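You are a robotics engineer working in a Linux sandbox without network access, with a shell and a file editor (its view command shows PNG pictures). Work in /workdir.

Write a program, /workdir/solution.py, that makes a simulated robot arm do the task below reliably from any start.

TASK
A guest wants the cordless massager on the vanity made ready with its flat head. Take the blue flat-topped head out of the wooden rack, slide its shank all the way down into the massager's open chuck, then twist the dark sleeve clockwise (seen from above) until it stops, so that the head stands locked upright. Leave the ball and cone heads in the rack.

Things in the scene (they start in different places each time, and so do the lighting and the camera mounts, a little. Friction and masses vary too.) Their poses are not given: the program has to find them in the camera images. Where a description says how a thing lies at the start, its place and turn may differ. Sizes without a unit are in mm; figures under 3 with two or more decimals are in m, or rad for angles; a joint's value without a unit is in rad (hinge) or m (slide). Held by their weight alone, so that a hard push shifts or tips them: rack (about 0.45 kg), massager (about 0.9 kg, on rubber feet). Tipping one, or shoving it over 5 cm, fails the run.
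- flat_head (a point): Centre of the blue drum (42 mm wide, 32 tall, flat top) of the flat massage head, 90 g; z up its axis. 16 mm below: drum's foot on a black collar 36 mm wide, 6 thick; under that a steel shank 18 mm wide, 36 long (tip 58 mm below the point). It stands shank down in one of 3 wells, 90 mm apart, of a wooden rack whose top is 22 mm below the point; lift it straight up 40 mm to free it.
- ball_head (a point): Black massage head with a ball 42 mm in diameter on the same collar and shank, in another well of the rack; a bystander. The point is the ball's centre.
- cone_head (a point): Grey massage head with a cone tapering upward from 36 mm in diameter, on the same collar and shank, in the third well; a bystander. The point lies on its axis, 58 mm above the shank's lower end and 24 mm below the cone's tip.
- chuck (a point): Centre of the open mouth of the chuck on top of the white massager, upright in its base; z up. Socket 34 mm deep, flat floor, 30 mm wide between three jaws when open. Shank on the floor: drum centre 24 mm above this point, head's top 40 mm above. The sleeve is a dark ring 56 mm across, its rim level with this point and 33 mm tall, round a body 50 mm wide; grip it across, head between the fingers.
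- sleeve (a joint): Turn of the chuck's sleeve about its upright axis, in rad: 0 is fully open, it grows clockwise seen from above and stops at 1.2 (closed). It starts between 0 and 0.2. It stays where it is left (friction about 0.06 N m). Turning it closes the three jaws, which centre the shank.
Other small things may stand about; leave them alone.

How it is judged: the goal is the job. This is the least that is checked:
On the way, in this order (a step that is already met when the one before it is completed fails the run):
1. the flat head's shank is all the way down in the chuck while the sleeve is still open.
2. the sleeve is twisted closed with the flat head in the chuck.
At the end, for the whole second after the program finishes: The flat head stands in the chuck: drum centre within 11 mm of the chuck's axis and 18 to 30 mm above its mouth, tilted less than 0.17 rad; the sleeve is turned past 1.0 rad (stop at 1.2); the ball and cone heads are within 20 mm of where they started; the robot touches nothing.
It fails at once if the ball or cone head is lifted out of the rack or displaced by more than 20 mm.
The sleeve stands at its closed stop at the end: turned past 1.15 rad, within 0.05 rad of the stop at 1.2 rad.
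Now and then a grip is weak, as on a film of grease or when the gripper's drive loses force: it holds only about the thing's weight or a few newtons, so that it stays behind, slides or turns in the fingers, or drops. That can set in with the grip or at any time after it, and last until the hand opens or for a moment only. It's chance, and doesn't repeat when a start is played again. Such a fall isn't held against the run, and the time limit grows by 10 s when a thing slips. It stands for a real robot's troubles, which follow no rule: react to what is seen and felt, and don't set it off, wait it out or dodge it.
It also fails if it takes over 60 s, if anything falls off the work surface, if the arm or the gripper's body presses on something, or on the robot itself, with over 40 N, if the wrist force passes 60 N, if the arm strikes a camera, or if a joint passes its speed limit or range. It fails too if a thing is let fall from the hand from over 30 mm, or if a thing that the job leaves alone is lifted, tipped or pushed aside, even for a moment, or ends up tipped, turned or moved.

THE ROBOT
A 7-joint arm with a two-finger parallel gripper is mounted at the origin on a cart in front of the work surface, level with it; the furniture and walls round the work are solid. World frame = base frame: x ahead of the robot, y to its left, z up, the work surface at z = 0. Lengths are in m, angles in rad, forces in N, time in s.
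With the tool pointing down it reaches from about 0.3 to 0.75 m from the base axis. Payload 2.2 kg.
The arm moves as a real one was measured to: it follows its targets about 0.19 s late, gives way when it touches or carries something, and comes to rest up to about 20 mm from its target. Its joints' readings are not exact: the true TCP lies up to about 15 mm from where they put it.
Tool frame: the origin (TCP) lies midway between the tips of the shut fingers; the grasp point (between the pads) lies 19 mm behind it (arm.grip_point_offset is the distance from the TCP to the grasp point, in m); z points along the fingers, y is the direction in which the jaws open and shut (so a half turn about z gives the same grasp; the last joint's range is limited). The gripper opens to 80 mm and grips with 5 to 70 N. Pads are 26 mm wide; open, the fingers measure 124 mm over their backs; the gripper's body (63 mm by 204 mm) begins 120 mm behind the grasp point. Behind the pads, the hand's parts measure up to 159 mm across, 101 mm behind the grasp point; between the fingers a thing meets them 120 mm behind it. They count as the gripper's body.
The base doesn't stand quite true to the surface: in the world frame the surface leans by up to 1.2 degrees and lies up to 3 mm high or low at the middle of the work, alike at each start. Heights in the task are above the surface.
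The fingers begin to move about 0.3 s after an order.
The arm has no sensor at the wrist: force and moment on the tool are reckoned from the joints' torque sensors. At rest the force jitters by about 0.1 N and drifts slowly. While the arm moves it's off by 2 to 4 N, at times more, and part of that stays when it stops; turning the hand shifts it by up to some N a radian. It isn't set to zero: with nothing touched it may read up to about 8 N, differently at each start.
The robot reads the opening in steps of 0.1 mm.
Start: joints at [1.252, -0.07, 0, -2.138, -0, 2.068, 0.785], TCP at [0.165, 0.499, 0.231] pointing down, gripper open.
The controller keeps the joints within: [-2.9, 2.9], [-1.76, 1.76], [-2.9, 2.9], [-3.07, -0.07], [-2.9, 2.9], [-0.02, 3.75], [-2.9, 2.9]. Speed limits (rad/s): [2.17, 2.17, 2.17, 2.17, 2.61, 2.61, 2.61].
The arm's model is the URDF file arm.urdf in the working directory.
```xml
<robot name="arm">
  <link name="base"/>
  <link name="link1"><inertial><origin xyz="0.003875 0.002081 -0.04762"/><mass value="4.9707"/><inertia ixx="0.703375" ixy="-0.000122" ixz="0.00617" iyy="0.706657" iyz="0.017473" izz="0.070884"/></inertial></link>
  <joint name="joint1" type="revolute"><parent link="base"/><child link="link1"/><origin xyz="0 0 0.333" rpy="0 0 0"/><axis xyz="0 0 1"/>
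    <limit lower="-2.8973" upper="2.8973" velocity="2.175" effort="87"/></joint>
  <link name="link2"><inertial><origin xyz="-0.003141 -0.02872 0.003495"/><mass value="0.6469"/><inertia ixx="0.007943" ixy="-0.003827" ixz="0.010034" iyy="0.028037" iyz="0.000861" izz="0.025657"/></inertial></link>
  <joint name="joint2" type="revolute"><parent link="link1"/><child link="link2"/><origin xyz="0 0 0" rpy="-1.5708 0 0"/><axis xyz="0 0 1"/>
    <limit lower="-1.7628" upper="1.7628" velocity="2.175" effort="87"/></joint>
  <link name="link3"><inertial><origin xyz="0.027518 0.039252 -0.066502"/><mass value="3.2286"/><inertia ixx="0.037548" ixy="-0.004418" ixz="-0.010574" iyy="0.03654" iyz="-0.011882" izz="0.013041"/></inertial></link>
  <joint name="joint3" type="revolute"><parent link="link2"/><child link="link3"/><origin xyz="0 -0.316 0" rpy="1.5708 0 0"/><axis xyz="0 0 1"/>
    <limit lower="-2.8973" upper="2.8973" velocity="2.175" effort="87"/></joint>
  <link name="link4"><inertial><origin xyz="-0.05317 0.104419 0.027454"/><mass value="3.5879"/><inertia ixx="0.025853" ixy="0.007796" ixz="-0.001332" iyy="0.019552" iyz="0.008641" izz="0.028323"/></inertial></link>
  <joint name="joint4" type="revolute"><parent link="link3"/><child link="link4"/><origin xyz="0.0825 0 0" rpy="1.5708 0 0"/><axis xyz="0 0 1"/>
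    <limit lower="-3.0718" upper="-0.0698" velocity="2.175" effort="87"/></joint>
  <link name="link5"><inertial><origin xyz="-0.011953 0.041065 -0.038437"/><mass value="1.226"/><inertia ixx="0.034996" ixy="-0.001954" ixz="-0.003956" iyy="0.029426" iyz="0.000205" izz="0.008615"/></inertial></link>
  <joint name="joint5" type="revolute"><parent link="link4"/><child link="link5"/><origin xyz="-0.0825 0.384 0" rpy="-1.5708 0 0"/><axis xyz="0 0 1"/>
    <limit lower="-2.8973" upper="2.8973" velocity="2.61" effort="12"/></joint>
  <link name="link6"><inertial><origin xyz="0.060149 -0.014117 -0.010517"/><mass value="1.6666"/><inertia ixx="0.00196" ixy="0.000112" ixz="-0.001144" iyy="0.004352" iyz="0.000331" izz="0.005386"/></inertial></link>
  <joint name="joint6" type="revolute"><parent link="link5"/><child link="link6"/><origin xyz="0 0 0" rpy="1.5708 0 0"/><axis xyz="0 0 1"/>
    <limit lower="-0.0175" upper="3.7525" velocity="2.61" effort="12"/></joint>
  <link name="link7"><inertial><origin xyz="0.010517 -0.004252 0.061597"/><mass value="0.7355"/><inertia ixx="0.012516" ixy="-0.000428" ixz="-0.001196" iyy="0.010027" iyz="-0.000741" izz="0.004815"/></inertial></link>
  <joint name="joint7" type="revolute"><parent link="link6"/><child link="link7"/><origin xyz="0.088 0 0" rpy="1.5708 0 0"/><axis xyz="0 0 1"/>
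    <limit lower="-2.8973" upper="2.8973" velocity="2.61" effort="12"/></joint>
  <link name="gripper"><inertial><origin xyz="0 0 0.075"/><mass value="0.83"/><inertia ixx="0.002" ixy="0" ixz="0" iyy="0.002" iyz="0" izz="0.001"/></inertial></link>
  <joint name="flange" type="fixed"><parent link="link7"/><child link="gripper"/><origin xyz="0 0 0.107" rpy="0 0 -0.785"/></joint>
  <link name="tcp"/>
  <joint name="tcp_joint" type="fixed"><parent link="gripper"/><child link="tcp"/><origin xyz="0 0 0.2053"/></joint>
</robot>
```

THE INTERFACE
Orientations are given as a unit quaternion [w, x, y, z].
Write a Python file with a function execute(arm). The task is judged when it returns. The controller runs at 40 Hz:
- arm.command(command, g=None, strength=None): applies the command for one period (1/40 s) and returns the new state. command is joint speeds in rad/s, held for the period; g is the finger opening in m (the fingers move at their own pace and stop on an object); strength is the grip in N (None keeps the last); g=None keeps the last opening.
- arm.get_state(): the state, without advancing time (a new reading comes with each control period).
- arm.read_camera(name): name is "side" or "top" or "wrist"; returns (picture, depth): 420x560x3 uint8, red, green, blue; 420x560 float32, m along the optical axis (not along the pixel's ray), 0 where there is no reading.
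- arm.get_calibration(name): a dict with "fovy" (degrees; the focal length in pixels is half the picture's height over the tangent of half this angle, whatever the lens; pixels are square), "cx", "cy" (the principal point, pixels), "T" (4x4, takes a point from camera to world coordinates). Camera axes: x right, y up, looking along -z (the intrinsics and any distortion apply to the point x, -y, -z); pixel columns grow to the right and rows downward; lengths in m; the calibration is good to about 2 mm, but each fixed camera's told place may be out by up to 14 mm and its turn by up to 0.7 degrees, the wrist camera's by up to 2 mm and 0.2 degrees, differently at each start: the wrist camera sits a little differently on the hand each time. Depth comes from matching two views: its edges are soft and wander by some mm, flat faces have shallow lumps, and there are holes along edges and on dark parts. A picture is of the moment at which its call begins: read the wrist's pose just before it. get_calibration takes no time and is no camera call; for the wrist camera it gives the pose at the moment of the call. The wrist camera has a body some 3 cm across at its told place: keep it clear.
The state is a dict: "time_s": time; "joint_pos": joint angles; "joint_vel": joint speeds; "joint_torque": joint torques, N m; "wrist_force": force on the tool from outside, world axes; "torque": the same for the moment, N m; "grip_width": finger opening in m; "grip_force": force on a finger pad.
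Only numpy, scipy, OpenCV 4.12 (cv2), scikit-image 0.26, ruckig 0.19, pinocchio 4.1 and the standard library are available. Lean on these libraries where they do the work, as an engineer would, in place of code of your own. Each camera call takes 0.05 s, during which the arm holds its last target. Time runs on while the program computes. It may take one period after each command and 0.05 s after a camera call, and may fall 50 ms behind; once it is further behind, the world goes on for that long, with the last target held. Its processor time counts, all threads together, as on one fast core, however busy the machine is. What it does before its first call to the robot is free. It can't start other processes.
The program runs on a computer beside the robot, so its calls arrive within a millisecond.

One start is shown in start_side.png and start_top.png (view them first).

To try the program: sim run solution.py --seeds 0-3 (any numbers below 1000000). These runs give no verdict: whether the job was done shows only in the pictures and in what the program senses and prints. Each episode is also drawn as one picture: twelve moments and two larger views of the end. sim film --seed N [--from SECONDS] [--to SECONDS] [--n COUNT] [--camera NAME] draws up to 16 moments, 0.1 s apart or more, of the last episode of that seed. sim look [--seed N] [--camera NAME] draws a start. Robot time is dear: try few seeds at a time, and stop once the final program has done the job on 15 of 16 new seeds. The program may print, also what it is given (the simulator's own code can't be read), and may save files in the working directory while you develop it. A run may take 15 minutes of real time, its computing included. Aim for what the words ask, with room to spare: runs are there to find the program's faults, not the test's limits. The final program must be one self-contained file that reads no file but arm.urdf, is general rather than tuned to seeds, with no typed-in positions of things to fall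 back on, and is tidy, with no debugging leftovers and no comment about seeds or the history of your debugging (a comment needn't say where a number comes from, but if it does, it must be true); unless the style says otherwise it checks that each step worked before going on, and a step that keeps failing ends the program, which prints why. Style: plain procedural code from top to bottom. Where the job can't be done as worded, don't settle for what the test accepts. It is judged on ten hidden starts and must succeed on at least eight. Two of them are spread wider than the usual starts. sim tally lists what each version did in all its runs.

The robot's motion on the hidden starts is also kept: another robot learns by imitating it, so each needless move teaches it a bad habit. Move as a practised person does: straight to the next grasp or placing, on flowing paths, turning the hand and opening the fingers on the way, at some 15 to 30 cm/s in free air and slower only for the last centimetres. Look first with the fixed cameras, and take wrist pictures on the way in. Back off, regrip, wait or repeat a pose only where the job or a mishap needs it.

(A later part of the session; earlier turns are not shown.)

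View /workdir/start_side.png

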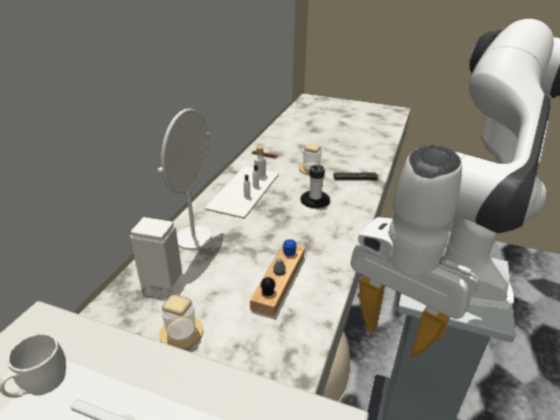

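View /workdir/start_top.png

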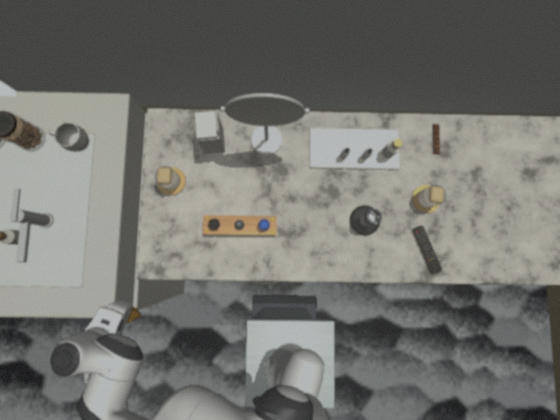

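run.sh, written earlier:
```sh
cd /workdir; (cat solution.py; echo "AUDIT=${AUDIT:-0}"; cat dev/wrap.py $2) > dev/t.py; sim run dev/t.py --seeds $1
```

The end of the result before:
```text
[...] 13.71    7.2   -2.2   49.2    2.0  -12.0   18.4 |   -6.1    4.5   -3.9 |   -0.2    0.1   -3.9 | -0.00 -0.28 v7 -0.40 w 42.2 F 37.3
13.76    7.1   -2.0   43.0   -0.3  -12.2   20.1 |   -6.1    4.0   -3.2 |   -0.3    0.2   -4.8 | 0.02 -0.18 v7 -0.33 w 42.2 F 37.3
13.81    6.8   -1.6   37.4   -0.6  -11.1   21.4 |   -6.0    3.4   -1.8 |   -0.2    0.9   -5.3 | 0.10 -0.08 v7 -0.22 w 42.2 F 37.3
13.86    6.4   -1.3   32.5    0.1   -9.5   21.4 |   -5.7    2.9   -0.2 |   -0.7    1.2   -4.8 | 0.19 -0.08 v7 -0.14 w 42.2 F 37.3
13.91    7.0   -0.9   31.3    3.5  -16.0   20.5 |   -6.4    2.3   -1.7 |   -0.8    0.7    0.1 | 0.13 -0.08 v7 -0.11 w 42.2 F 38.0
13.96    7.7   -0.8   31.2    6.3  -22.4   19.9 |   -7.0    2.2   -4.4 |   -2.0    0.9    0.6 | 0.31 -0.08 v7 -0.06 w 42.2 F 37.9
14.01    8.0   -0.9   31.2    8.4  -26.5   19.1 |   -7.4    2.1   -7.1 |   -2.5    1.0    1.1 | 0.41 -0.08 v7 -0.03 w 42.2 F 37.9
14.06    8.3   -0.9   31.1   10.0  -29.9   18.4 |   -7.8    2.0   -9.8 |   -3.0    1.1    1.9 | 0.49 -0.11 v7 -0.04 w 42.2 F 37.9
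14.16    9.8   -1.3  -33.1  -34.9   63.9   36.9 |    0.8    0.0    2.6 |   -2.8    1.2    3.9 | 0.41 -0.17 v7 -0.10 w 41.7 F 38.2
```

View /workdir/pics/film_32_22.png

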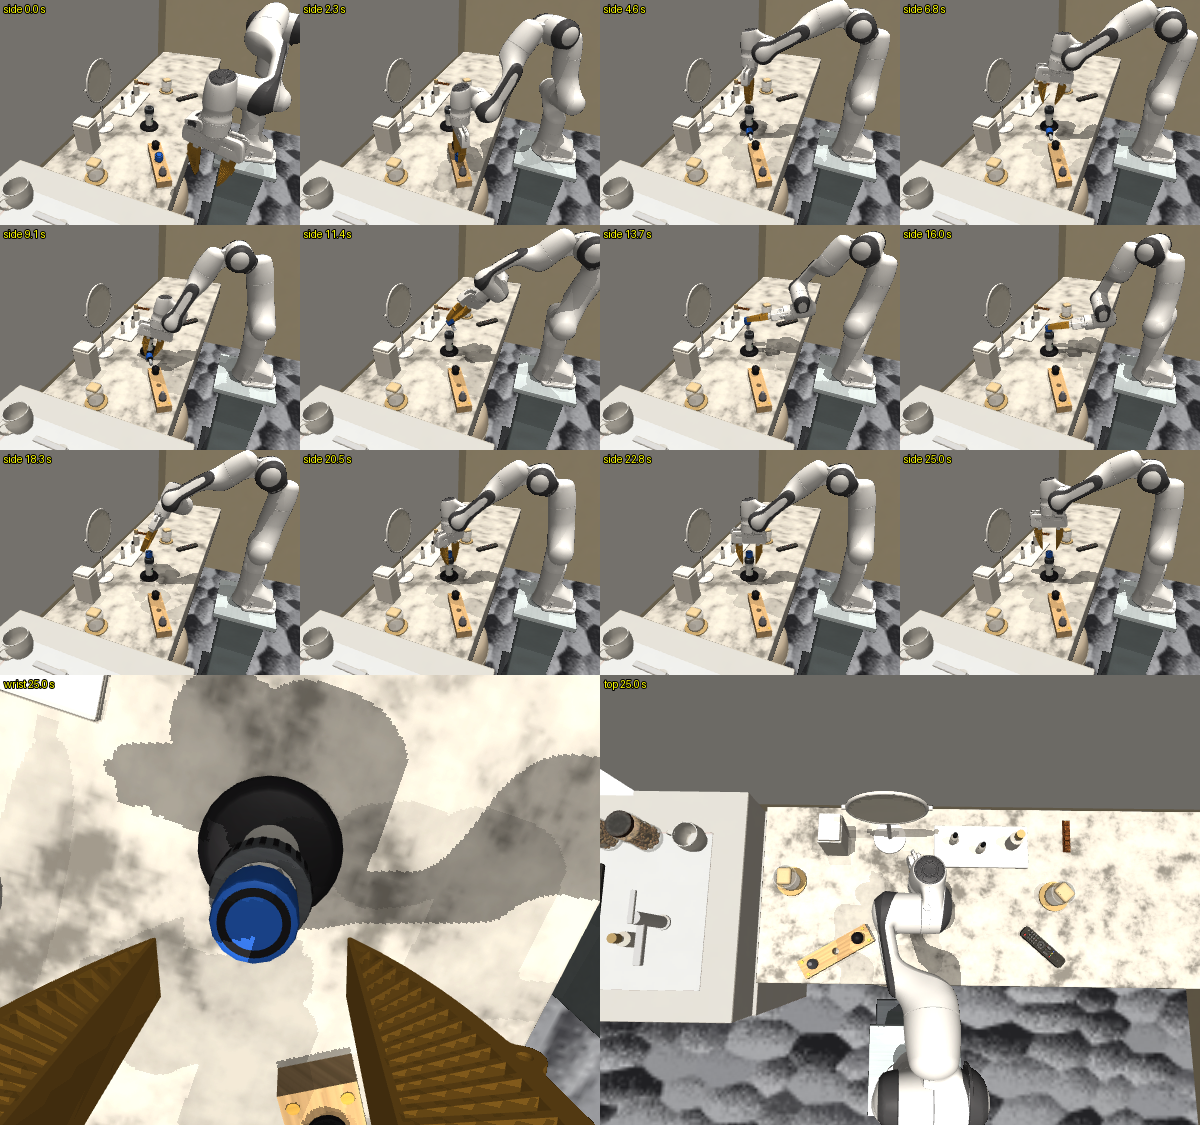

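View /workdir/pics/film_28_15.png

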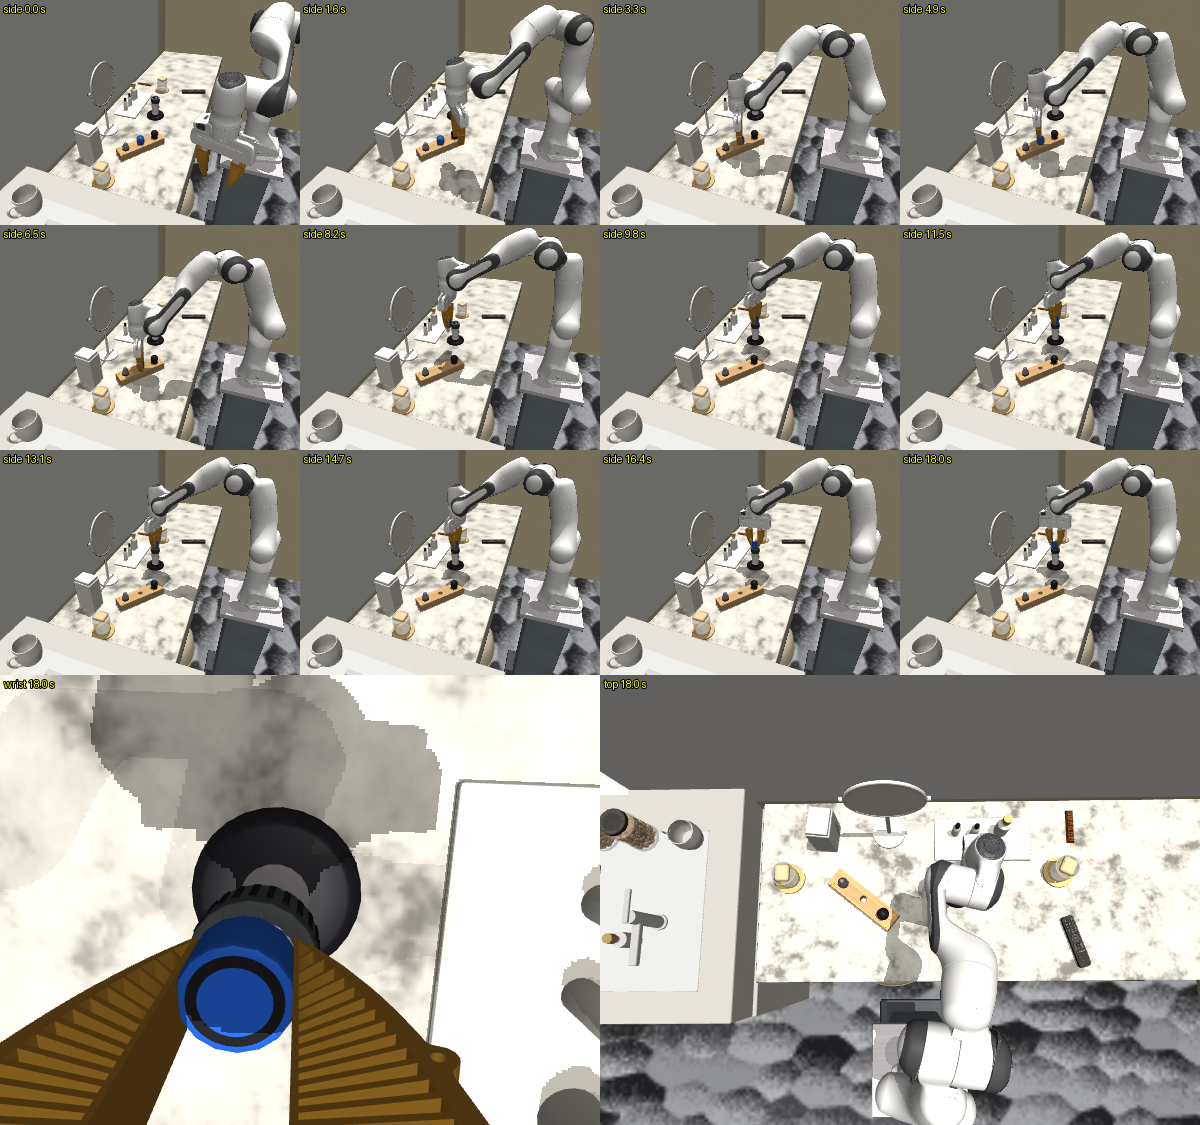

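```bash
cd /workdir; PYTHONPATH=dev python3 - <<'E'
from ed import *
between("def measure_chuck","    if len(levels)",'''def measure_chuck(view, guess, normal, drum, axis):
    """The centre of the chuck's mouth, from whatever part of the sleeve's rim is in view below the head."""
    points = view["points"][::2, ::2].reshape(-1, 3)
    points = points[(np.abs((points - guess) @ normal) < 0.035) & (np.hypot(*(points - guess)[:, :2].T) < 0.07)]
    below_drum = (points - drum) @ normal < 0.005 - SEATED
    levels = (points[below_drum & (off_shank(points, drum, axis) > 0.006)] - guess) @ normal
''')
rep('''    def off_shank(points, centre, axis):
        return rod_distance(points, centre - (SHANK_TIP - 0.016) * axis, axis, SHANK_RADIUS, 0.016)

''','')
rep("def measure_fallen",'''def off_shank(points, drum, axis):
    return rod_distance(points, drum - (SHANK_TIP - 0.016) * axis, axis, SHANK_RADIUS, 0.016)


def measure_fallen''')
between("def look_at_chuck","def is_seated",'''def look_at_chuck(arm, scene):
    """Update head and chuck from a wrist picture; False unless the head is seen or felt at the hand."""
    view = look(arm, "wrist")
    position, rotation = view["position"], view["rotation"]
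    head = measure_head(view, position, 0.12)
    if head is None and is_holding(arm):
        head = position + rotation @ scene["in_hand"][0], rotation @ scene["in_hand"][1]
    if head is None:
        return False
    scene["normal"] = fit_surface(view)[0]
    scene["drum"], scene["axis"] = head
    scene["in_hand"] = (head[0] - position) @ rotation, head[1] @ rotation
    chuck = measure_chuck(view, scene["chuck"], scene["normal"], *head)
    if chuck is not None:
        scene.update(chuck=chuck, chuck_measured=True)
    return True


''')
rep('''    return forward(arm.get_state()["joint_pos"])
''','''    return forward(arm.get_state()["joint_pos"])


def is_holding(arm):
    return abs(arm.get_state()["grip_width"] - 2 * DRUM_RADIUS) < 0.009
''')
rep('''        if step(arm, motion)["grip_width"] < 1.5 * DRUM_RADIUS and carrying:
''','''        step(arm, motion)
        if carrying and not is_holding(arm):
''')
between("def aim(","def shift",'''def joint_swing(motion, position, rotation):
    """The fastest joint's rate, in rad per whole stroke, on the way to a pose; inf if out of reach."""
    path = [inverse(motion["q"], *unpack(motion["goal"]), rounds=5)]
    for pose in np.linspace(motion["goal"], pack(position, rotation), 13)[1:]:
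        path.append(inverse(path[-1], *unpack(pose), rounds=4))
        if np.abs(pose_error(path[-1], *unpack(pose))).max() > 0.003:
            return np.inf
    return 12 * np.abs(np.diff(path, axis=0)).max()


def aim(motion, position, rotation, speed=0.28):
    change = pack(position, rotation) - motion["goal"]
    turn_speed = 1.2
    if np.linalg.norm(change[3:5]) > 0.15:
        turn_speed *= np.clip(np.linalg.norm(change[3:]) / joint_swing(motion, position, rotation), 0.25, 1.0)
    add_stroke(motion, change, speed, turn_speed)


''')
between("def can_reach","def choose_pose",'''def can_reach(motion, position, rotation):
    wrist = position - 0.3 * rotation[:, 2]
    return np.hypot(*wrist[:2]) > 0.3 and joint_swing(motion, position, rotation) < 4.5


''')
between("def travel","def find_again",'''def travel(arm, motion, scene, position, rotation):
    """Go to a pose, rising first, and over the top of the massager if the way there passes it."""
    start = motion["goal"][:3]
    level = position[2]
    if np.hypot(*(np.linspace(start, position, 20) - scene["chuck"])[:, :2].T).min() < 0.17:
        level = max(level, scene["chuck"][2] + 0.07)
    if level > start[2]:
        shift(motion, (level - start[2]) * UP)
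        follow(arm, motion, 0.25)
    aim(motion, np.r_[position[:2], level], rotation)
    follow(arm, motion, 0.3)
    aim(motion, position, rotation)


''')
rep('''    last = None
    for _ in range(12):
''','''    last = None
    deadline = arm.get_state()["time_s"] + 12.0
    while arm.get_state()["time_s"] < deadline:
''')
rep('''        follow(arm, motion, 0.2)
    aim(motion, position, rotation, 0.1)
''','''        follow(arm, motion)
        head = measure_head(look(arm, "wrist"), drum, 0.02)
        if head is not None:
            shift(motion, head[0] - drum)
        lower(arm, motion, scene["normal"], 0.07)
    else:
        aim(motion, position, rotation, 0.1)
''')
rep("def lower_head(","def lower("); rep("lower_head(","lower(")
import ed
i=ed.s.index("def lower("); j=ed.s.index("def insert_head"); blk=ed.s[i:j]; rep(blk,"")
rep("def grip(",blk.replace("until the shank meets something","until something is met")+"def grip(")
between("    in_hand = ((scene","    if scene[\"axis\"][2] < 0.8",'''    scene["in_hand"] = (scene["drum"] - start) @ rotation * [1, 0, 1], unit(scene["axis"] @ rotation * [1, 0, 1])
    shift(motion, 0.11 * normal, 0.22)
    above_chuck = scene["chuck"] + (SHANK_TIP + 0.05) * normal
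    hover = choose_pose(motion, scene, hand_poses(above_chuck, normal, scene["in_hand"]))
    motion["free"] = True
    while motion["strokes"] and (hand(arm)[0] - start) @ normal < 0.025:
        if step(arm, motion)["grip_force"] < GRIP / 5:
            brake(motion)
            follow(arm, motion)
            if is_holding(arm):
                lower(arm, motion, normal, (motion["goal"][:3] - start) @ normal)
            return False
''')
between("    if scene[\"axis\"][2] < 0.8","def line_up",'''    if scene["axis"][2] > 0.8:
        aim(motion, *hover)
        return close_in(arm, motion, 0.08, carrying=True)
    # A head that lay on its side is raised clear of everything before it is turned upright.
    shift(motion, (hover[0] - motion["goal"][:3]) @ normal * normal, 0.15)
    follow(arm, motion, 0.4)
    aim(motion, *hover)
    return close_in(arm, motion, 0.002, carrying=True)


''')
rep("lift_head","carry_head")
rep('"""Grip the drum and draw it straight up, setting off for the chuck once the shank is free."""','"""Grip the drum, draw it straight up until the shank is free, and bring it within sight of the chuck."""')
between('    """Carry the head over the chuck and',"    if not look_at_chuck",'''    """Line the shank up with the chuck and slide it down to the socket's floor."""
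''')
rep('''        if is_seated(scene):
            scene["jaw''','''        if not is_holding(arm):
            return False
        if is_seated(scene):
            scene["jaw''')
rep('''        if not look_at_chuck(arm, scene):
            return False
        if not is_holding(arm):
''','''        if not (is_holding(arm) and look_at_chuck(arm, scene)):
''')
rep('''0.07 * normal, rotation)
        follow(arm, motion, 0.2)
''','''0.07 * normal, rotation)
        follow(arm, motion)
        look_at_chuck(arm, scene)
''')
between("def reach_sleeve","    if leaning:",'''def reach_sleeve(arm, motion, scene):
    """Lower the open fingers past the head, first coming squarely over it if they aren't."""
    normal = scene["normal"]
    position, rotation = unpack(motion["goal"])
    motion["opening"] = SLEEVE_OPENING
    askew = (rotation[:, 2] @ normal > -np.cos(0.2)
             or np.linalg.norm(across(position - scene["chuck"], normal)) > 0.015)
    if askew or motion["q"][6] + FULL_TWIST + 0.3 > MODEL.upperPositionLimit[6]:
        rotation = choose_pose(motion, scene, hand_poses(scene["chuck"], normal, (-SLEEVE_BITE * UP, -UP)))[1]
''')
between("    if leaning:","        look_at_chuck",'''    if askew:
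        travel(arm, motion, scene, scene["chuck"] + 0.07 * normal, rotation)
        follow(arm, motion)
''')
between("    rotation = swing(rotation[:, 2], -normal) @ rotation\n    aim(motion, position - scene.get","    follow(arm, motion, 0.25)",'''    rotation = swing(rotation[:, 2], -scene["normal"]) @ rotation
    aim(motion, scene["chuck"] + rotation @ [0.0, -scene["jaw_centre"], SLEEVE_BITE], rotation, 0.1)
''')
rep("    scene = {}\n",'    scene = {"chuck_measured": False, "jaw_centre": 0.0}\n'); rep('scene.get("chuck_measured")','scene["chuck_measured"]')
rep("turned > LEAST_TWIST - 0.15","turned > 0.5"); rep("0.75 * max(LEAST_TWIST - 1.3 * turned, 0.0)","max(0.75 * LEAST_TWIST - 1.3 * turned, 0.0)")
rep("return start[5] - pose[5]",'return start[5] - motion["goal"][5]')
save()
E
sed -i 's/c+.024\*n)/c+.024*n,n)/' dev/audit.py; sed -i 's/lift_head choose/carry_head choose/' dev/wrap.py
echo 'measure_(head|chuck)|choose|is_seated True|spot_chuck|lower_head|grip True|printed' > dev/F
(cat dev/h_drop.py; echo DELAY=0.35) > dev/h2.py
AUDIT=1 bash dev/run.sh 11,15 dev/h_sl.py > dev/o.txt; grep -vEf dev/F dev/o.txt; python3 -W ignore dev/audit.py $(awk '/LOG/{print $2}' dev/o.txt); bash dev/run.sh 22-24 dev/h1.py > dev/o2.txt; grep -vEf dev/F dev/o2.txt;  bash dev/run.sh 25-27 dev/h2.py > dev/o3.txt; grep -vEf dev/F dev/o3.txt
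```

```text
seed 11: ran (25.25 s, 0.07 s of it while the program computed)
  peaks (forces smoothed over 0.04 s; joint_speed as a share of its limit): {'wrist_N': 12.79, 'joint_speed': 0.47}
    0.05 spot_head [0.4077 0.2102 0.0582]
    1.50 spot_head [0.4348 0.208  0.0709]
    4.80 carry_head False
    The head is not in the chuck; looking for it.
    5.75 spot_head [0.4343 0.2054 0.0693]
    5.83 measure_fallen (([0.4338, 0.2053, 0.0627]), ([-0.8153, -0.4814,  0.3217]))
    6.03 spot_head [0.442  0.2118 0.066 ]
    6.22 spot_head [0.4419 0.2119 0.066 ]
    11.55 carry_head True
    13.07 insert_head True
    15.55 twist_sleeve (np.float64(0.7521621895905565), np.False_)
    The sleeve's stop wasn't felt.
    20.23 twist_sleeve (np.float64(0.3610302288881475), True)
    The flat head is locked in the chuck.
    END 21.68
    LOG 38035
seed 15: ran (32.5 s)
  peaks (forces smoothed over 0.04 s; joint_speed as a share of its limit): {'wrist_N': 17.26, 'joint_speed': 0.47}
    0.05 spot_head [0.5713 0.1977 0.0702]
    1.95 spot_head [0.5862 0.1856 0.0757]
    5.15 carry_head False
    The head is not in the chuck; looking for it.
    6.10 spot_head [0.5943 0.1883 0.0742]
    6.30 spot_head [0.5941 0.1893 0.0714]
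    6.50 spot_head [0.5939 0.1892 0.0717]
    11.07 carry_head False
    The head is not in the chuck; looking for it.
    12.03 spot_head [0.5927 0.1792 0.0715]
    12.22 spot_head [0.5929 0.1792 0.0715]
    18.77 carry_head True
    20.18 insert_head True
    23.12 twist_sleeve (np.float64(0.9378720167360965), np.False_)
    The sleeve's stop wasn't felt.
    27.48 twist_sleeve (np.float64(0.2041627323190337), True)
    The flat head is locked in the chuck.
    END 28.95
    LOG 25449
seed 11 drawn, picture: /workdir/pics/film_34_11.png
seed 15 drawn, picture: /workdir/pics/film_34_15.png
2 run
38035 dot 2.862 (0.25) -> 1.597 (0.74) turned 1.265 start~-0.05 sum 1.22
25449 dot 3.491 (0.27) -> 2.304 (0.63) turned 1.187 start~0.05 sum 1.24
seed 22: ran (10.98 s, 0.13 s of it while the program computed)
  peaks (forces smoothed over 0.04 s; joint_speed as a share of its limit): {'wrist_N': 2.76, 'joint_speed': 0.45}
    0.05 spot_head [0.4036 0.2788 0.0575]
    1.32 spot_head [0.4172 0.293  0.0648]
    4.28 carry_head False
    The head is not in the chuck; looking for it.
    4.80 spot_head [0.5515 0.0586 0.0354]
    4.80 measure_fallen (([0.5515, 0.0564, 0.0311]), ([ 0.5083, -0.8213,  0.259 ]))
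    5.00 spot_head [0.5508 0.06   0.0352]
    5.00 measure_fallen (([0.5506, 0.0579, 0.0314]), ([ 0.5066, -0.8045,  0.3101]))
    Stopped: there is no pose within reach that leaves room for the hand
    END 9.62
    LOG 71224
seed 23: ran (27.7 s, 0.1 s of it while the program computed)
  peaks (forces smoothed over 0.04 s; joint_speed as a share of its limit): {'wrist_N': 17.99, 'joint_speed': 0.46}
    0.05 spot_head [0.5891 0.2031 0.0612]
    2.00 spot_head [0.5961 0.206  0.0759]
    4.95 carry_head False
    The head is not in the chuck; looking for it.
    5.50 spot_head [ 0.7146 -0.0079  0.0425]
    5.50 measure_fallen (([ 0.7099, -0.0115,  0.0372]), ([-0.5792, -0.7637,  0.2849]))
    5.70 spot_head [ 0.728  -0.0176  0.043 ]
    5.70 measure_fallen (([ 0.7245, -0.0214,  0.0376]), ([-0.5141, -0.812 ,  0.2763]))
    5.90 spot_head [ 0.734  -0.0213  0.0432]
    5.90 measure_fallen (([ 0.7306, -0.0253,  0.0381]), ([-0.4568, -0.844 ,  0.2812]))
    6.10 spot_head [ 0.7349 -0.0218  0.0432]
    6.10 measure_fallen (([ 0.7317, -0.0255,  0.038 ]), ([-0.4517, -0.8472,  0.2797]))
    16.25 carry_head True
    17.80 insert_head True
    24.88 twist_sleeve (np.float64(1.1011703961878805), True)
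    The flat head is locked in the chuck.
    END 26.35
    LOG 87926
seed 24: ran (7.55 s, 0.1 s of it while the program computed)
  peaks (forces smoothed over 0.04 s; joint_speed as a share of its limit): {'wrist_N': 2.54, 'joint_speed': 0.27}
    0.05 spot_head [0.5522 0.1231 0.0595]
    2.08 spot_head [0.5774 0.1146 0.0726]
    4.88 carry_head True
    5.00 insert_head False
    The head is not in the chuck; looking for it.
    5.55 spot_head [0.6367 0.0551 0.0234]
    5.60 measure_fallen (([0.6322, 0.066 , 0.0257]), ([ 0.9307,  0.2502, -0.2668]))
    5.80 spot_head [0.6364 0.0555 0.0217]
    5.80 measure_fallen (([0.6334, 0.0646, 0.0244]), ([ 0.715 , -0.4338, -0.5483]))
    6.00 spot_head [0.6369 0.0551 0.0226]
    6.00 measure_fallen (([0.6339, 0.0661, 0.0257]), ([ 0.939 ,  0.2461, -0.2404]))
    6.20 spot_head [0.6365 0.0551 0.0221]
    6.20 measure_fallen (([0.634 , 0.0651, 0.0246]), ([ 0.812 , -0.2546, -0.5251]))
    6.20 is_seated False
    Stopped: there is no pose within reach that leaves room for the hand
    END 6.25
    LOG 83827
seed 22 drawn, picture: /workdir/pics/film_37_22.png
seed 23 drawn, picture: /workdir/pics/film_37_23.png
seed 24 drawn, picture: /workdir/pics/film_37_24.png
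3 run
seed 25: ran (14.82 s, 0.14 s of it while the program computed)
  peaks (forces smoothed over 0.04 s; joint_speed as a share of its limit): {'wrist_N': 2.24, 'joint_speed': 0.49}
    0.05 spot_head [0.3772 0.1864 0.0444]
    1.52 spot_head [0.4006 0.204  0.0665]
    3.85 carry_head False
    The head is not in the chuck; looking for it.
    4.38 spot_head [0.3844 0.244  0.0701]
    4.43 measure_fallen (([0.3799, 0.2425, 0.0626]), ([-0.2655,  0.9608, -0.0802]))
    4.63 spot_head [0.3847 0.231  0.0711]
    4.63 measure_fallen (([0.3813, 0.2289, 0.0668]), ([-0.4411, -0.6634,  0.6044]))
    4.83 spot_head [0.3846 0.2308 0.0712]
    4.83 measure_fallen (([0.3817, 0.2289, 0.0668]), ([-0.4448, -0.6651,  0.5998]))
    12.99 carry_head True
    Stopped: the shank doesn't go down into the chuck
    END 13.52
    LOG 00282
seed 26: ran (26.55 s, 0.1 s of it while the program computed)
  peaks (forces smoothed over 0.04 s; joint_speed as a share of its limit): {'wrist_N': 16.28, 'joint_speed': 0.52}
    0.05 spot_head [0.4975 0.1754 0.0552]
    1.82 spot_head [0.5217 0.1639 0.0737]
    4.33 carry_head False
    The head is not in the chuck; looking for it.
    4.85 spot_head [0.5187 0.2022 0.0745]
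    4.90 measure_fallen (([0.5166, 0.2043, 0.07  ]), ([-0.6838,  0.4371,  0.5843]))
    5.10 spot_head [0.5489 0.2443 0.035 ]
    5.10 measure_fallen None
    6.53 spot_head [0.5708 0.2536 0.0374]
    6.53 measure_fallen (([0.5687, 0.2504, 0.032 ]), ([ 0.26  ,  0.863 , -0.4331]))
    6.72 spot_head [0.5709 0.2537 0.037 ]
    6.72 measure_fallen (([0.5686, 0.2501, 0.0318]), ([ 0.2525,  0.8599, -0.4435]))
    14.93 carry_head True
    16.45 insert_head True
    23.77 twist_sleeve (np.float64(1.088980802280078), True)
    The flat head is locked in the chuck.
    END 25.25
    LOG 97046
seed 27: ran (28.42 s, 0.17 s of it while the program computed)
  peaks (forces smoothed over 0.04 s; joint_speed as a share of its limit): {'wrist_N': 2.84, 'joint_speed': 0.67}
    0.05 spot_head [0.4432 0.2092 0.0586]
    1.57 spot_head [0.452  0.2222 0.0656]
    3.95 carry_head False
    The head is not in the chuck; looking for it.
    4.47 spot_head [0.4578 0.1909 0.0983]
    4.67 spot_head [0.4484 0.2277 0.0892]
    4.67 measure_fallen None
    4.88 spot_head [0.443  0.2637 0.0676]
    4.88 measure_fallen (([0.4392, 0.2671, 0.0615]), ([-0.1452,  0.9839,  0.1038]))
    5.12 spot_head [0.4445 0.2525 0.0695]
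    5.12 measure_fallen (([0.4406, 0.2529, 0.0664]), ([-0.562 , -0.537 ,  0.6291]))
    5.33 spot_head [0.4445 0.2524 0.0694]
    5.33 measure_fallen (([0.4408, 0.2519, 0.0659]), ([-0.5501, -0.5555,  0.6235]))
    26.53 carry_head True
    Stopped: the shank doesn't go down into the chuck
    END 27.06
    LOG 30494
seed 25 drawn, picture: /workdir/pics/film_40_25.png
seed 26 drawn, picture: /workdir/pics/film_40_26.png
seed 27 drawn, picture: /workdir/pics/film_40_27.png
3 run
```

```bash
cd /workdir; grep -A48 "seed 15: ran" dev/o.txt | cut -c1-170| tail -42; grep -B14 "Stopped" dev/o3.txt dev/o2.txt -h| cut -c1-180; cat > dev/pp.py <<'E'
import sys
from u import *
ims=[]
for a in sys.argv[1:]:
    tag,ts=a.split(':'); pics=pickle.load(open('dev/log_%s.pkl'%tag,'rb'))[1]
    for t in ts.split(','):
        p=min(pics,key=lambda p:abs(p[4]['time_s']-float(t))); im=p[2][...,::-1].copy(); cv2.putText(im,'%s %.2f'%(tag,p[4]['time_s']),(5,20),0,.6,(0,0,255),2); ims.append(im)
while len(ims)%3: ims.append(ims[0]*0)
cv2.imwrite('dev/a.png',np.vstack([np.hstack(ims[i:i+3]) for i in range(0,len(ims),3)]))
E
python3 dev/pp.py 83827:6.2 71224:5 00282:4.8,13.1 30494:5.3,26.7 25449:6.5,12.2 38035:6.2
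```

View /workdir/dev/a.png

```text
    2.40 measure_head (([0.585 , 0.1874, 0.0707]), ([-0.0217,  0.033 ,  0.9992]))
    3.52 grip True
    3.52 choose_pose (([ 0.6167, -0.1457,  0.2421]), ([[ 0.9726, -0.23  ,  0.0331],       [-0.2296, -0.9732, -0.0143],       [ 0.0355,  0.0063, -0.9993]]))
    5.15 carry_head False
    The head is not in the chuck; looking for it.
    6.10 spot_head [0.5943 0.1883 0.0742]
    6.10 measure_head (([0.5856, 0.1827, 0.0719]), ([-0.0037, -0.0767,  0.997 ]))
    6.30 spot_head [0.5941 0.1893 0.0714]
    6.30 measure_head (([0.5838, 0.1882, 0.0706]), ([-0.0245,  0.0041,  0.9997]))
    6.50 spot_head [0.5939 0.1892 0.0717]
    6.50 measure_head (([0.5839, 0.1882, 0.0705]), ([-0.0298,  0.0067,  0.9995]))
    6.50 choose_pose (([0.5843, 0.1881, 0.0565]), ([[ 0.7411, -0.6707,  0.0298],       [-0.6708, -0.7416, -0.0067],       [ 0.0266, -0.015 , -0.9995]]))
    8.30 measure_head (([0.5864, 0.1857, 0.0708]), ([-0.0229,  0.0183,  0.9996]))
    10.50 grip True
    10.50 choose_pose (([ 0.6193, -0.1464,  0.2425]), ([[ 0.9727, -0.23  ,  0.0321],       [-0.2296, -0.9732, -0.014 ],       [ 0.0344,  0.0063, -0.9994]]))
    11.07 carry_head False
    The head is not in the chuck; looking for it.
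    12.03 spot_head [0.5927 0.1792 0.0715]
    12.03 measure_head (([0.5871, 0.1872, 0.0706]), ([-0.0316,  0.0136,  0.9994]))
    12.22 spot_head [0.5929 0.1792 0.0715]
    12.22 measure_head (([0.5874, 0.1872, 0.0707]), ([-0.0502,  0.0113,  0.9987]))
    12.22 choose_pose (([0.5881, 0.1871, 0.0567]), ([[ 0.2134,  0.9757,  0.0502],       [ 0.977 , -0.2131, -0.0113],       [-0.0003,  0.0514, -0.9987]]))
    14.85 measure_head (([0.5832, 0.1872, 0.0706]), ([-0.0359,  0.0307,  0.9989]))
    17.05 grip True
    17.05 choose_pose (([ 0.6159, -0.1455,  0.2427]), ([[ 0.9726, -0.23  ,  0.0331],       [-0.2296, -0.9732, -0.0143],       [ 0.0355,  0.0063, -0.9993]]))
    18.77 carry_head True
    18.82 measure_head (([ 0.6073, -0.068 ,  0.2392]), ([-0.023 , -0.0065,  0.9997]))
    18.82 measure_chuck [ 0.6097 -0.1493  0.1536]
    19.15 measure_head (([ 0.6109, -0.1371,  0.2441]), ([-0.0215,  0.0006,  0.9998]))
    19.15 measure_chuck [ 0.6102 -0.1508  0.153 ]
    20.18 measure_head (([ 0.6097, -0.1501,  0.1776]), ([-0.008 ,  0.0029,  1.    ]))
    20.18 measure_chuck [ 0.6097 -0.1503  0.1528]
    20.18 is_seated True
    20.18 insert_head True
    20.85 measure_head (([ 0.6102, -0.1493,  0.1777]), ([-0.0291,  0.0211,  0.9994]))
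    20.85 measure_chuck [ 0.6102 -0.1498  0.1528]
    20.85 is_seated True
    21.90 grip True
    23.12 twist_sleeve (np.float64(0.9378720167360965), np.False_)
    The sleeve's stop wasn't felt.
    23.62 choose_pose (([ 0.6109, -0.1506,  0.1248]), ([[ 0.9707, -0.2387,  0.0275],       [-0.2381, -0.9709, -0.0259],       [ 0.0329,  0.0186, -0.9993]]))
    25.30 grip True
    7.09 measure_head None
    9.24 grip True
    9.24 choose_pose (([ 0.6044, -0.2134,  0.2463]), ([[ 0.5862, -0.5665,  0.5792],       [-0.4155, -0.824 , -0.3853],       [ 0.6955, -0.0148, -0.7184]]))
    12.99 carry_head True
    13.04 measure_head None
    13.04 measure_chuck None
    13.37 measure_head None
    13.37 measure_chuck None
    13.42 measure_head None
    13.42 measure_chuck None
    13.47 measure_head None
    13.47 measure_chuck None
    13.52 measure_head None
    13.52 measure_chuck None
    Stopped: the shank doesn't go down into the chuck
--
    19.33 measure_head None
    21.51 grip True
    21.51 choose_pose (([ 0.556 , -0.1771,  0.2465]), ([[ 0.6921, -0.3042,  0.6546],       [-0.2224, -0.9526, -0.2075],       [ 0.6867, -0.0019, -0.727 ]]))
    26.53 carry_head True
    26.58 measure_head None
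    26.58 measure_chuck None
    26.91 measure_head None
    26.91 measure_chuck None
    26.96 measure_head None
    26.96 measure_chuck None
    27.01 measure_head None
    27.01 measure_chuck None
    27.06 measure_head None
    27.06 measure_chuck None
    Stopped: the shank doesn't go down into the chuck
--
    1.77 measure_head (([0.415 , 0.2833, 0.0642]), ([-0.0463,  0.0131,  0.9988]))
    2.90 grip True
    2.90 choose_pose (([0.5768, 0.0021, 0.236 ]), ([[ 0.9994,  0.0036,  0.0353],       [ 0.0038, -1.    , -0.0058],       [ 0.0353,  0.006 , -0.9994]]))
    4.28 carry_head False
    The head is not in the chuck; looking for it.
    4.80 spot_head [0.5515 0.0586 0.0354]
    4.80 measure_head None
    4.80 measure_fallen (([0.5515, 0.0564, 0.0311]), ([ 0.5083, -0.8213,  0.259 ]))
    5.00 spot_head [0.5508 0.06   0.0352]
    5.00 measure_head None
    5.00 measure_fallen (([0.5506, 0.0579, 0.0314]), ([ 0.5066, -0.8045,  0.3101]))
    5.08 choose_pose (([0.5508, 0.058 , 0.0304]), ([[ 0.1874, -0.9543,  0.2329],       [-0.9822, -0.1845,  0.0342],       [ 0.0103, -0.2352, -0.9719]]))
    7.45 measure_head (([0.5489, 0.0615, 0.0328]), ([ 0.4964, -0.8238,  0.2737]))
    9.62 grip True
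    Stopped: there is no pose within reach that leaves room for the hand
--
    The head is not in the chuck; looking for it.
    5.55 spot_head [0.6367 0.0551 0.0234]
    5.55 measure_head None
    5.60 measure_fallen (([0.6322, 0.066 , 0.0257]), ([ 0.9307,  0.2502, -0.2668]))
    5.80 spot_head [0.6364 0.0555 0.0217]
    5.80 measure_head None
    5.80 measure_fallen (([0.6334, 0.0646, 0.0244]), ([ 0.715 , -0.4338, -0.5483]))
    6.00 spot_head [0.6369 0.0551 0.0226]
    6.00 measure_head None
    6.00 measure_fallen (([0.6339, 0.0661, 0.0257]), ([ 0.939 ,  0.2461, -0.2404]))
    6.20 spot_head [0.6365 0.0551 0.0221]
    6.20 measure_head None
    6.20 measure_fallen (([0.634 , 0.0651, 0.0246]), ([ 0.812 , -0.2546, -0.5251]))
    6.20 is_seated False
    Stopped: there is no pose within reach that leaves room for the hand
```

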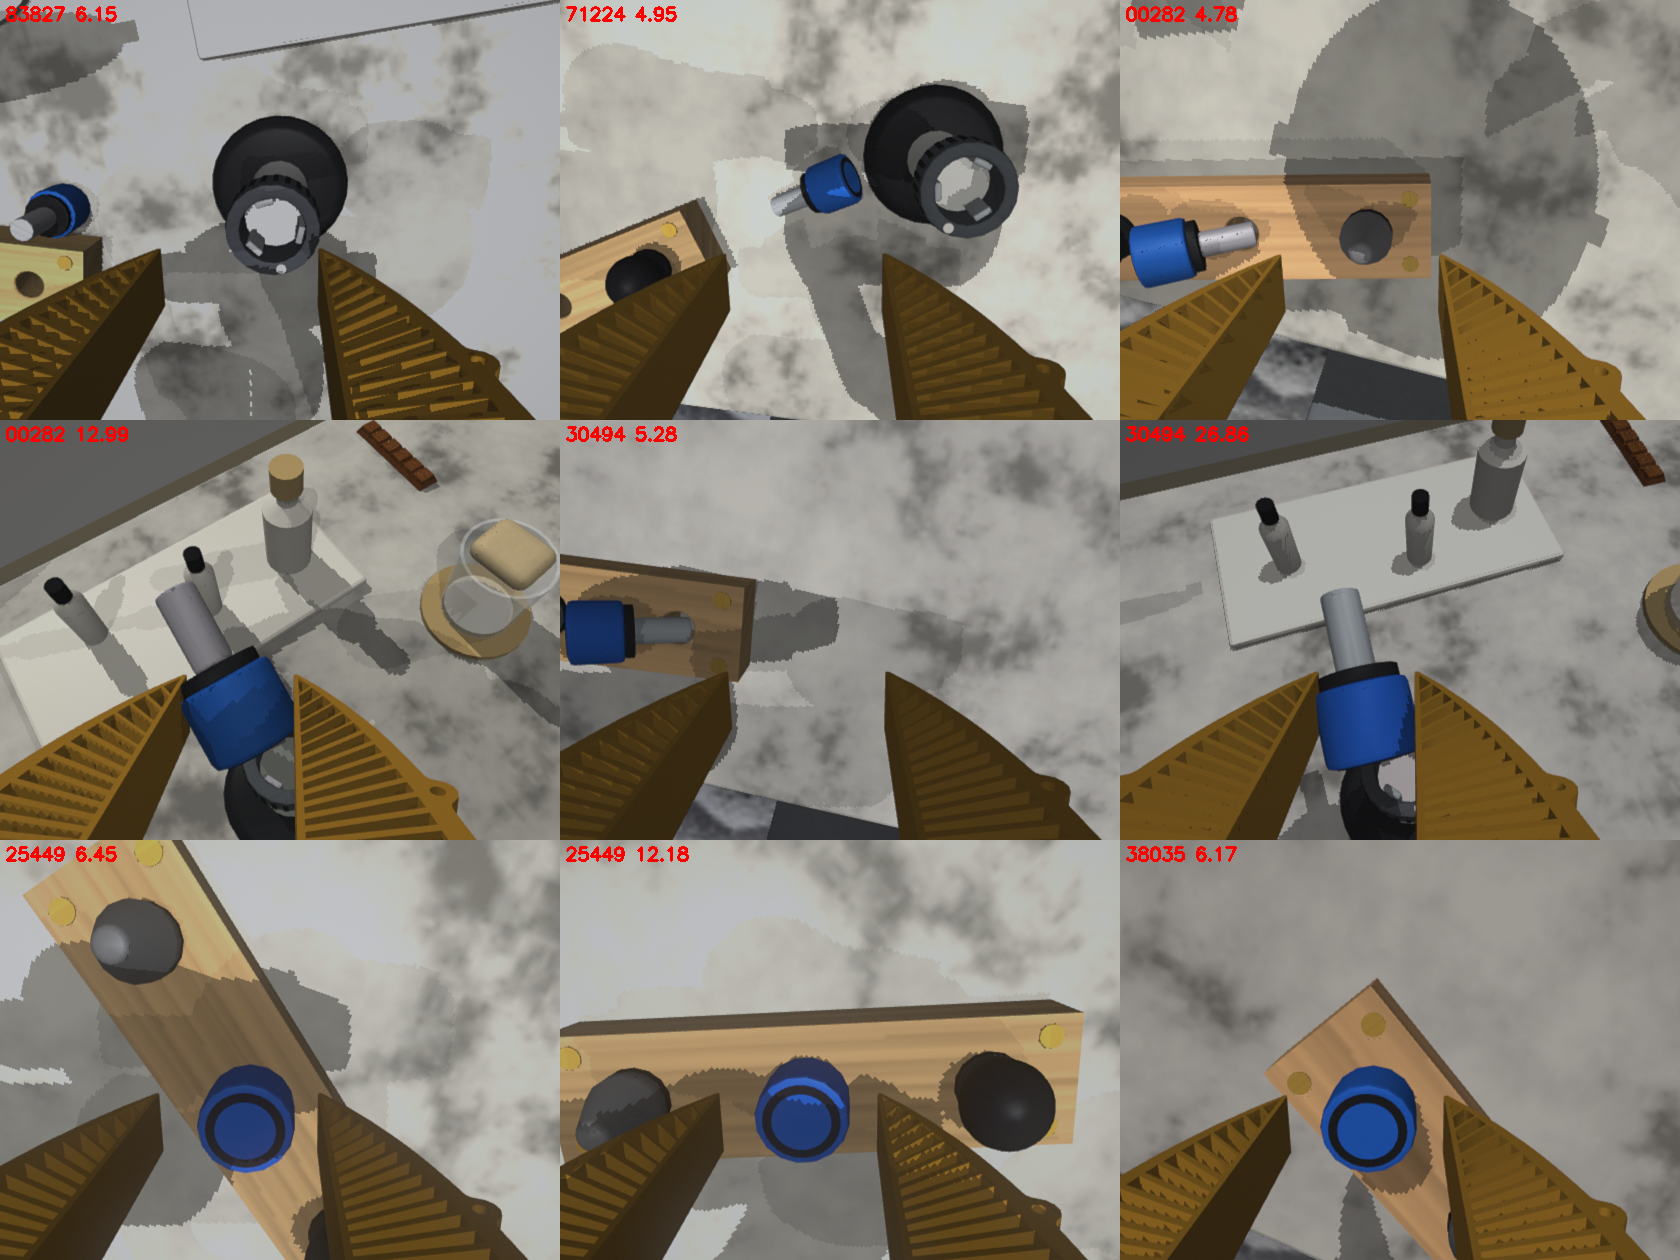

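```bash
cd /workdir; python3 dev/show.py 25449 10.2 11.6 2 | cut -c1-28,70-; PYTHONPATH=dev python3 - <<'E'
from ed import *
rep('''    return {"points": points, "eye": camera[:3, 3], "to_pixel": to_pixel,
            "brightness": np.maximum(red, np.maximum(green, blue)),
''','''    brightness = np.maximum(red, np.maximum(green, blue))
    return {"points": points, "eye": camera[:3, 3], "to_pixel": to_pixel,
            "brightness": brightness, "grey": np.abs(red - blue) < 0.18 * brightness,
''')
rep('''    rest = view["points"][near & ~view["blue"]][::5]
    if len(blue) < 30:
        return None
''','''    steel = view["grey"] & (view["brightness"] > 0.3 * np.median(view["brightness"]))
    rest = view["points"][near & steel][::5]
    if len(blue) < 30 or view["blue"][25:-25, 25:-25].sum() < 0.95 * view["blue"].sum():
        return None
''')
rep("range(-45, 46, 15)","range(-90, 46, 15)")
rep("when the head lies on its side, from","when the head has fallen over, from")
between("def can_reach","def choose_pose","")
between("        if room > most and","        if most == 1.0",'''        wrist = pose[0] - 0.3 * pose[1][:, 2]
        if room > most and np.hypot(*wrist[:2]) > 0.3:
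            ease = min(room, 4.5 / max(joint_swing(motion, *pose), 1.0))
            if ease > most:
                best, most = pose, ease
''')
rep("The first pose that can be reached with ample room for the hand, or else the roomiest.","The first pose that is easily reached and leaves ample room for the hand, or else the next best.")
rep('''    nearby = view["points"][fit_surface(view)[1] > 0.006][::5]
''','''    if axis[2] < -0.7:
        raise RuntimeError("the head has landed upside down, where no grasp can bring its shank into the chuck")
    height = np.nan_to_num(fit_surface(view)[1])
    nearby = view["points"][(height > 0.006) & (ndimage.morphological_gradient(height, 5) < 0.012)][::5]
''')
rep('''    position, rotation = choose_pose(motion, scene, grasp_poses(drum, axis), nearby)
''','''    if axis @ scene["normal"] > np.cos(0.1):
        axis, nearby = scene["normal"], nearby[:0]
    position, rotation = choose_pose(motion, scene, grasp_poses(drum, axis), nearby)
''')
rep('''    obstacles = scene["obstacles"][np.linalg.norm(scene["obstacles"] - poses[0][0], axis=1) < 0.45]
    best, most''','''    obstacles = scene["obstacles"]
    best, most''')
rep("        room = min(clearance","        obstacles = obstacles[np.linalg.norm(obstacles - pose[0], axis=1) < 0.45]\n        room = min(clearance")
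rep('''            continue
        line_up(motion, scene, 0.012)''','''            follow(arm, motion)
            continue
        line_up(motion, scene, 0.012)''')
rep('''    raise RuntimeError("the shank doesn't go down into the chuck")''','''    raise RuntimeError("the shank doesn't go down into the chuck" if scene["chuck_measured"]
                       else "the wrist camera doesn't show the chuck")''')
save()
E
cat > dev/v.py <<'E'
from audit import *
for tag in '83827 71224 00282 30494 87926 97046 74801 42435'.split():
    for p in pickle.load(open('dev/log_%s.pkl'%tag,'rb'))[1]:
        if 4.5<p[4]['time_s']<7 and p[0]=='wrist' and p[4]['grip_width']>.05:
            V=view(p); g=spot_head(V); print(tag,round(p[4]['time_s'],2),None if g is None else measure_fallen(V,g))
E
python3 dev/v.py; bash dev/run.sh 22 dev/h1.py > dev/o2.txt; grep -vEf dev/F dev/o2.txt;  bash dev/run.sh 25,27 dev/h2.py > dev/o3.txt; grep -vEf dev/F dev/o3.txt
```

```text
10.20   -0.0    0.7   -0.0  0 |   -0.6   -2.6    2.0 | -0.40 -0.93 v7 -0.01 w 62.0 F 0.0
10.25   -0.0    0.7   -0.0  0 |   -0.8   -2.7    1.8 | -0.39 -0.95 v7 -0.00 w 57.5 F 0.0
10.30   -0.0    0.7   -0.0  0 |   -0.9   -2.7    1.7 | -0.41 -0.98 v7 -0.00 w 52.7 F 0.0
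10.35   -0.0    0.6   -0.0  0 |   -0.7   -2.6    1.8 | -0.40 -0.98 v7 -0.00 w 47.8 F 0.0
10.40    0.0    0.6   -0.0  0 |   -1.2   -2.7    1.4 | -0.39 -0.90 v7 -0.01 w 42.8 F 0.0
10.45    0.0    0.6   -0.0  0 |   -1.1   -2.6    2.0 | -0.41 -0.97 v7 -0.00 w 39.2 F 40.0
10.50    0.0    0.5   -0.0  0 |   -0.9   -2.5    1.8 | -0.40 -0.95 v7 -0.00 w 39.2 F 40.0
10.55    3.7   -1.0 -110.0  0 |   -1.0   -2.5    1.8 | -0.40 -0.95 v7 -0.00 w 39.2 F 40.0
10.60    3.7   -1.0 -109.9  0 |   -0.8   -2.5    1.8 | -0.40 -0.95 v7 -0.00 w 39.2 F 40.0
10.65    3.7   -1.0 -109.7  3 |   -0.9   -2.7   -0.0 | -0.42 -0.97 v7 -0.01 w 40.1 F 9.2
10.70    1.3    0.2  -29.4  0 |   -0.5   -2.9   -0.9 | -0.44 -1.03 v7 -0.01 w 40.8 F 4.5
10.75    1.2    0.1  -26.4  4 |   -0.6   -2.6   -1.7 | -0.42 -0.99 v7 -0.02 w 40.8 F 4.0
10.80    0.8   -0.1  -21.3  9 |   -1.0   -2.0   -1.6 | -0.32 -0.87 v7 -0.02 w 40.6 F 4.0
10.85    0.3   -0.4  -14.9  9 |   -1.1   -2.5   -0.5 | -0.39 -0.97 v7 -0.01 w 40.2 F 4.0
10.90   -0.1   -0.6   -8.5  6 |   -1.3   -2.7    0.6 | -0.42 -0.97 v7 0.00 w 39.3 F 4.0
10.95   -0.4   -0.7   -3.4  9 |   -1.4   -2.8    2.4 | -0.42 -0.91 v7 0.00 w 33.9 F 0.1
11.00   -0.5   -0.8   -0.3  1 |   -1.8   -3.0    1.7 | -0.47 -0.93 v7 0.00 w 23.8 F 0.0
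11.05   -0.2   -0.7    1.0  0 |   -1.6   -3.0    1.5 | -0.48 -0.93 v7 0.00 w 13.9 F 0.0
11.10   -0.1   -0.7    1.1  1 |   -1.9   -3.1    0.4 | -0.49 -0.90 v7 -0.00 w 5.2 F 0.0
11.15   -0.1   -0.7    1.1  1 |   -1.6   -3.2    1.1 | -0.51 -0.91 v7 0.00 w 1.8 F 0.0
11.20   -0.1   -0.7    1.1  1 |   -1.8   -3.2    0.3 | -0.51 -0.92 v7 0.00 w 0.6 F 0.0
11.25   -0.1   -0.7    1.1  1 |   -1.7   -3.3    1.1 | -0.53 -0.98 v7 0.00 w 0.4 F 0.0
11.30   -0.1   -0.7    1.1  1 |   -1.8   -3.5    0.9 | -0.54 -0.93 v7 -0.00 w 0.4 F 0.0
11.35   -0.1   -0.7    1.1  1 |   -1.8   -3.6    0.7 | -0.56 -0.93 v7 -0.00 w 0.4 F 0.0
11.40   -0.1   -0.7    1.1  1 |   -1.7   -3.7    1.2 | -0.57 -1.01 v7 -0.00 w 1.2 F 0.0
11.45   -0.1   -0.7    1.1  1 |   -1.8   -3.7    0.7 | -0.57 -0.98 v7 0.00 w 4.5 F 0.0
11.50   -0.1   -0.7    1.1  1 |   -1.6   -3.6    1.0 | -0.56 -0.97 v7 -0.00 w 8.9 F 0.0
11.55   -0.1   -0.7    1.1  1 |   -1.6   -3.6    1.0 | -0.57 -0.97 v7 -0.00 w 13.8 F 0.0
11.60   -0.1   -0.7    1.1  1 |   -1.7   -3.7    0.8 | -0.57 -0.92 v7 -0.00 w 18.7 F 0.0
83827 5.5 (array([0.6322, 0.0664, 0.0224]), array([ 0.0715, -0.0261, -0.9971]))
83827 5.75 (array([0.6317, 0.0666, 0.0226]), array([ 0.0608, -0.0193, -0.998 ]))
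83827 5.95 (array([0.6331, 0.0663, 0.0225]), array([ 0.0976, -0.0185, -0.9951]))
83827 6.15 (array([0.6323, 0.0664, 0.0225]), array([ 0.0748, -0.0287, -0.9968]))
71224 4.75 (array([0.5512, 0.0567, 0.031 ]), array([ 0.512 , -0.818 ,  0.2624]))
71224 4.95 (array([0.5505, 0.058 , 0.0314]), array([ 0.5053, -0.8049,  0.3111]))
00282 4.58 None
00282 4.78 None
30494 4.62 None
30494 4.83 None
30494 5.08 None
30494 5.28 None
87926 5.45 (array([ 0.7099, -0.0115,  0.0372]), array([-0.5764, -0.7652,  0.2866]))
87926 5.65 (array([ 0.7244, -0.0214,  0.0376]), array([-0.5156, -0.8111,  0.2761]))
87926 5.85 None
87926 6.05 None
97046 4.8 None
97046 5.05 None
97046 6.47 (array([0.5685, 0.2494, 0.0322]), array([ 0.2535,  0.8682, -0.4265]))
97046 6.67 (array([0.5683, 0.2491, 0.032 ]), array([ 0.2517,  0.8672, -0.4296]))
74801 6.17 (array([ 0.425 , -0.1191,  0.0289]), array([-0.4133, -0.9102,  0.0286]))
74801 6.38 (array([ 0.426 , -0.1193,  0.0288]), array([-0.3819, -0.9238,  0.027 ]))
42435 5.65 (array([0.634, 0.046, 0.028]), array([ 0.8689, -0.4919,  0.0552]))
42435 5.85 (array([0.6342, 0.0459, 0.028 ]), array([ 0.8683, -0.4929,  0.0564]))
seed 22: ran (18.3 s, 0.23 s of it while the program computed)
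  peaks (forces smoothed over 0.04 s; joint_speed as a share of its limit): {'wrist_N': 2.76, 'joint_speed': 0.46}
    0.05 spot_head [0.4036 0.2788 0.0575]
    1.32 spot_head [0.4172 0.293  0.0648]
    4.28 carry_head False
    The head is not in the chuck; looking for it.
    4.80 spot_head [0.5515 0.0586 0.0354]
    4.86 measure_fallen (([0.5512, 0.0567, 0.031 ]), ([ 0.512 , -0.818 ,  0.2624]))
    5.06 spot_head [0.5488 0.0625 0.036 ]
    5.12 measure_fallen (([0.5497, 0.0581, 0.0312]), ([ 0.4914, -0.814 ,  0.3097]))
    5.32 spot_head [0.5508 0.06   0.0351]
    5.37 measure_fallen (([0.5507, 0.0574, 0.0312]), ([ 0.5111, -0.8087,  0.2913]))
    14.93 carry_head True
    Stopped: the wrist camera doesn't show the chuck
    END 17.00
    LOG 71224
seed 22 drawn, picture: /workdir/pics/film_41_22.png
1 run
seed 25: ran (16.46 s, 0.06 s of it while the program computed)
  peaks (forces smoothed over 0.04 s; joint_speed as a share of its limit): {'wrist_N': 20.25, 'joint_speed': 0.7}
    0.05 spot_head [0.3772 0.1864 0.0444]
    1.52 spot_head [0.4006 0.204  0.0665]
    3.85 carry_head False
    The head is not in the chuck; looking for it.
    4.38 spot_head [0.3844 0.244  0.0701]
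    4.38 measure_fallen None
    5.80 spot_head [0.3856 0.2294 0.0726]
    5.80 measure_fallen (([0.3817, 0.233 , 0.0681]), ([-0.3825,  0.855 ,  0.3503]))
    6.00 spot_head [0.3857 0.2295 0.0723]
    6.00 measure_fallen (([0.3816, 0.2329, 0.0681]), ([-0.3795,  0.8563,  0.3505]))
    13.18 carry_head True
    15.16 is_seated False
    Stopped: the shank doesn't go down into the chuck
    END 15.16
    LOG 00282
seed 27: ran (17.86 s, 0.06 s of it while the program computed)
  peaks (forces smoothed over 0.04 s; joint_speed as a share of its limit): {'wrist_N': 2.84, 'joint_speed': 0.46}
    0.05 spot_head [0.4432 0.2092 0.0586]
    1.57 spot_head [0.452  0.2222 0.0656]
    3.95 carry_head False
    The head is not in the chuck; looking for it.
    4.47 spot_head [0.4578 0.1909 0.0983]
    4.67 spot_head [0.4484 0.2277 0.0892]
    4.67 measure_fallen None
    4.88 spot_head [0.443  0.2637 0.0676]
    4.88 measure_fallen None
    6.22 spot_head [0.4456 0.2509 0.071 ]
    6.22 measure_fallen (([0.4429, 0.2554, 0.0671]), ([-0.1597,  0.8883,  0.4305]))
    6.42 spot_head [0.4456 0.2508 0.0707]
    6.42 measure_fallen (([0.443 , 0.2554, 0.0669]), ([-0.1438,  0.8918,  0.429 ]))
    15.03 carry_head True
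    Stopped: the wrist camera doesn't show the chuck
    END 16.56
    LOG 30494
seed 25 drawn, picture: /workdir/pics/film_43_25.png
seed 27 drawn, picture: /workdir/pics/film_43_27.png
2 run
```

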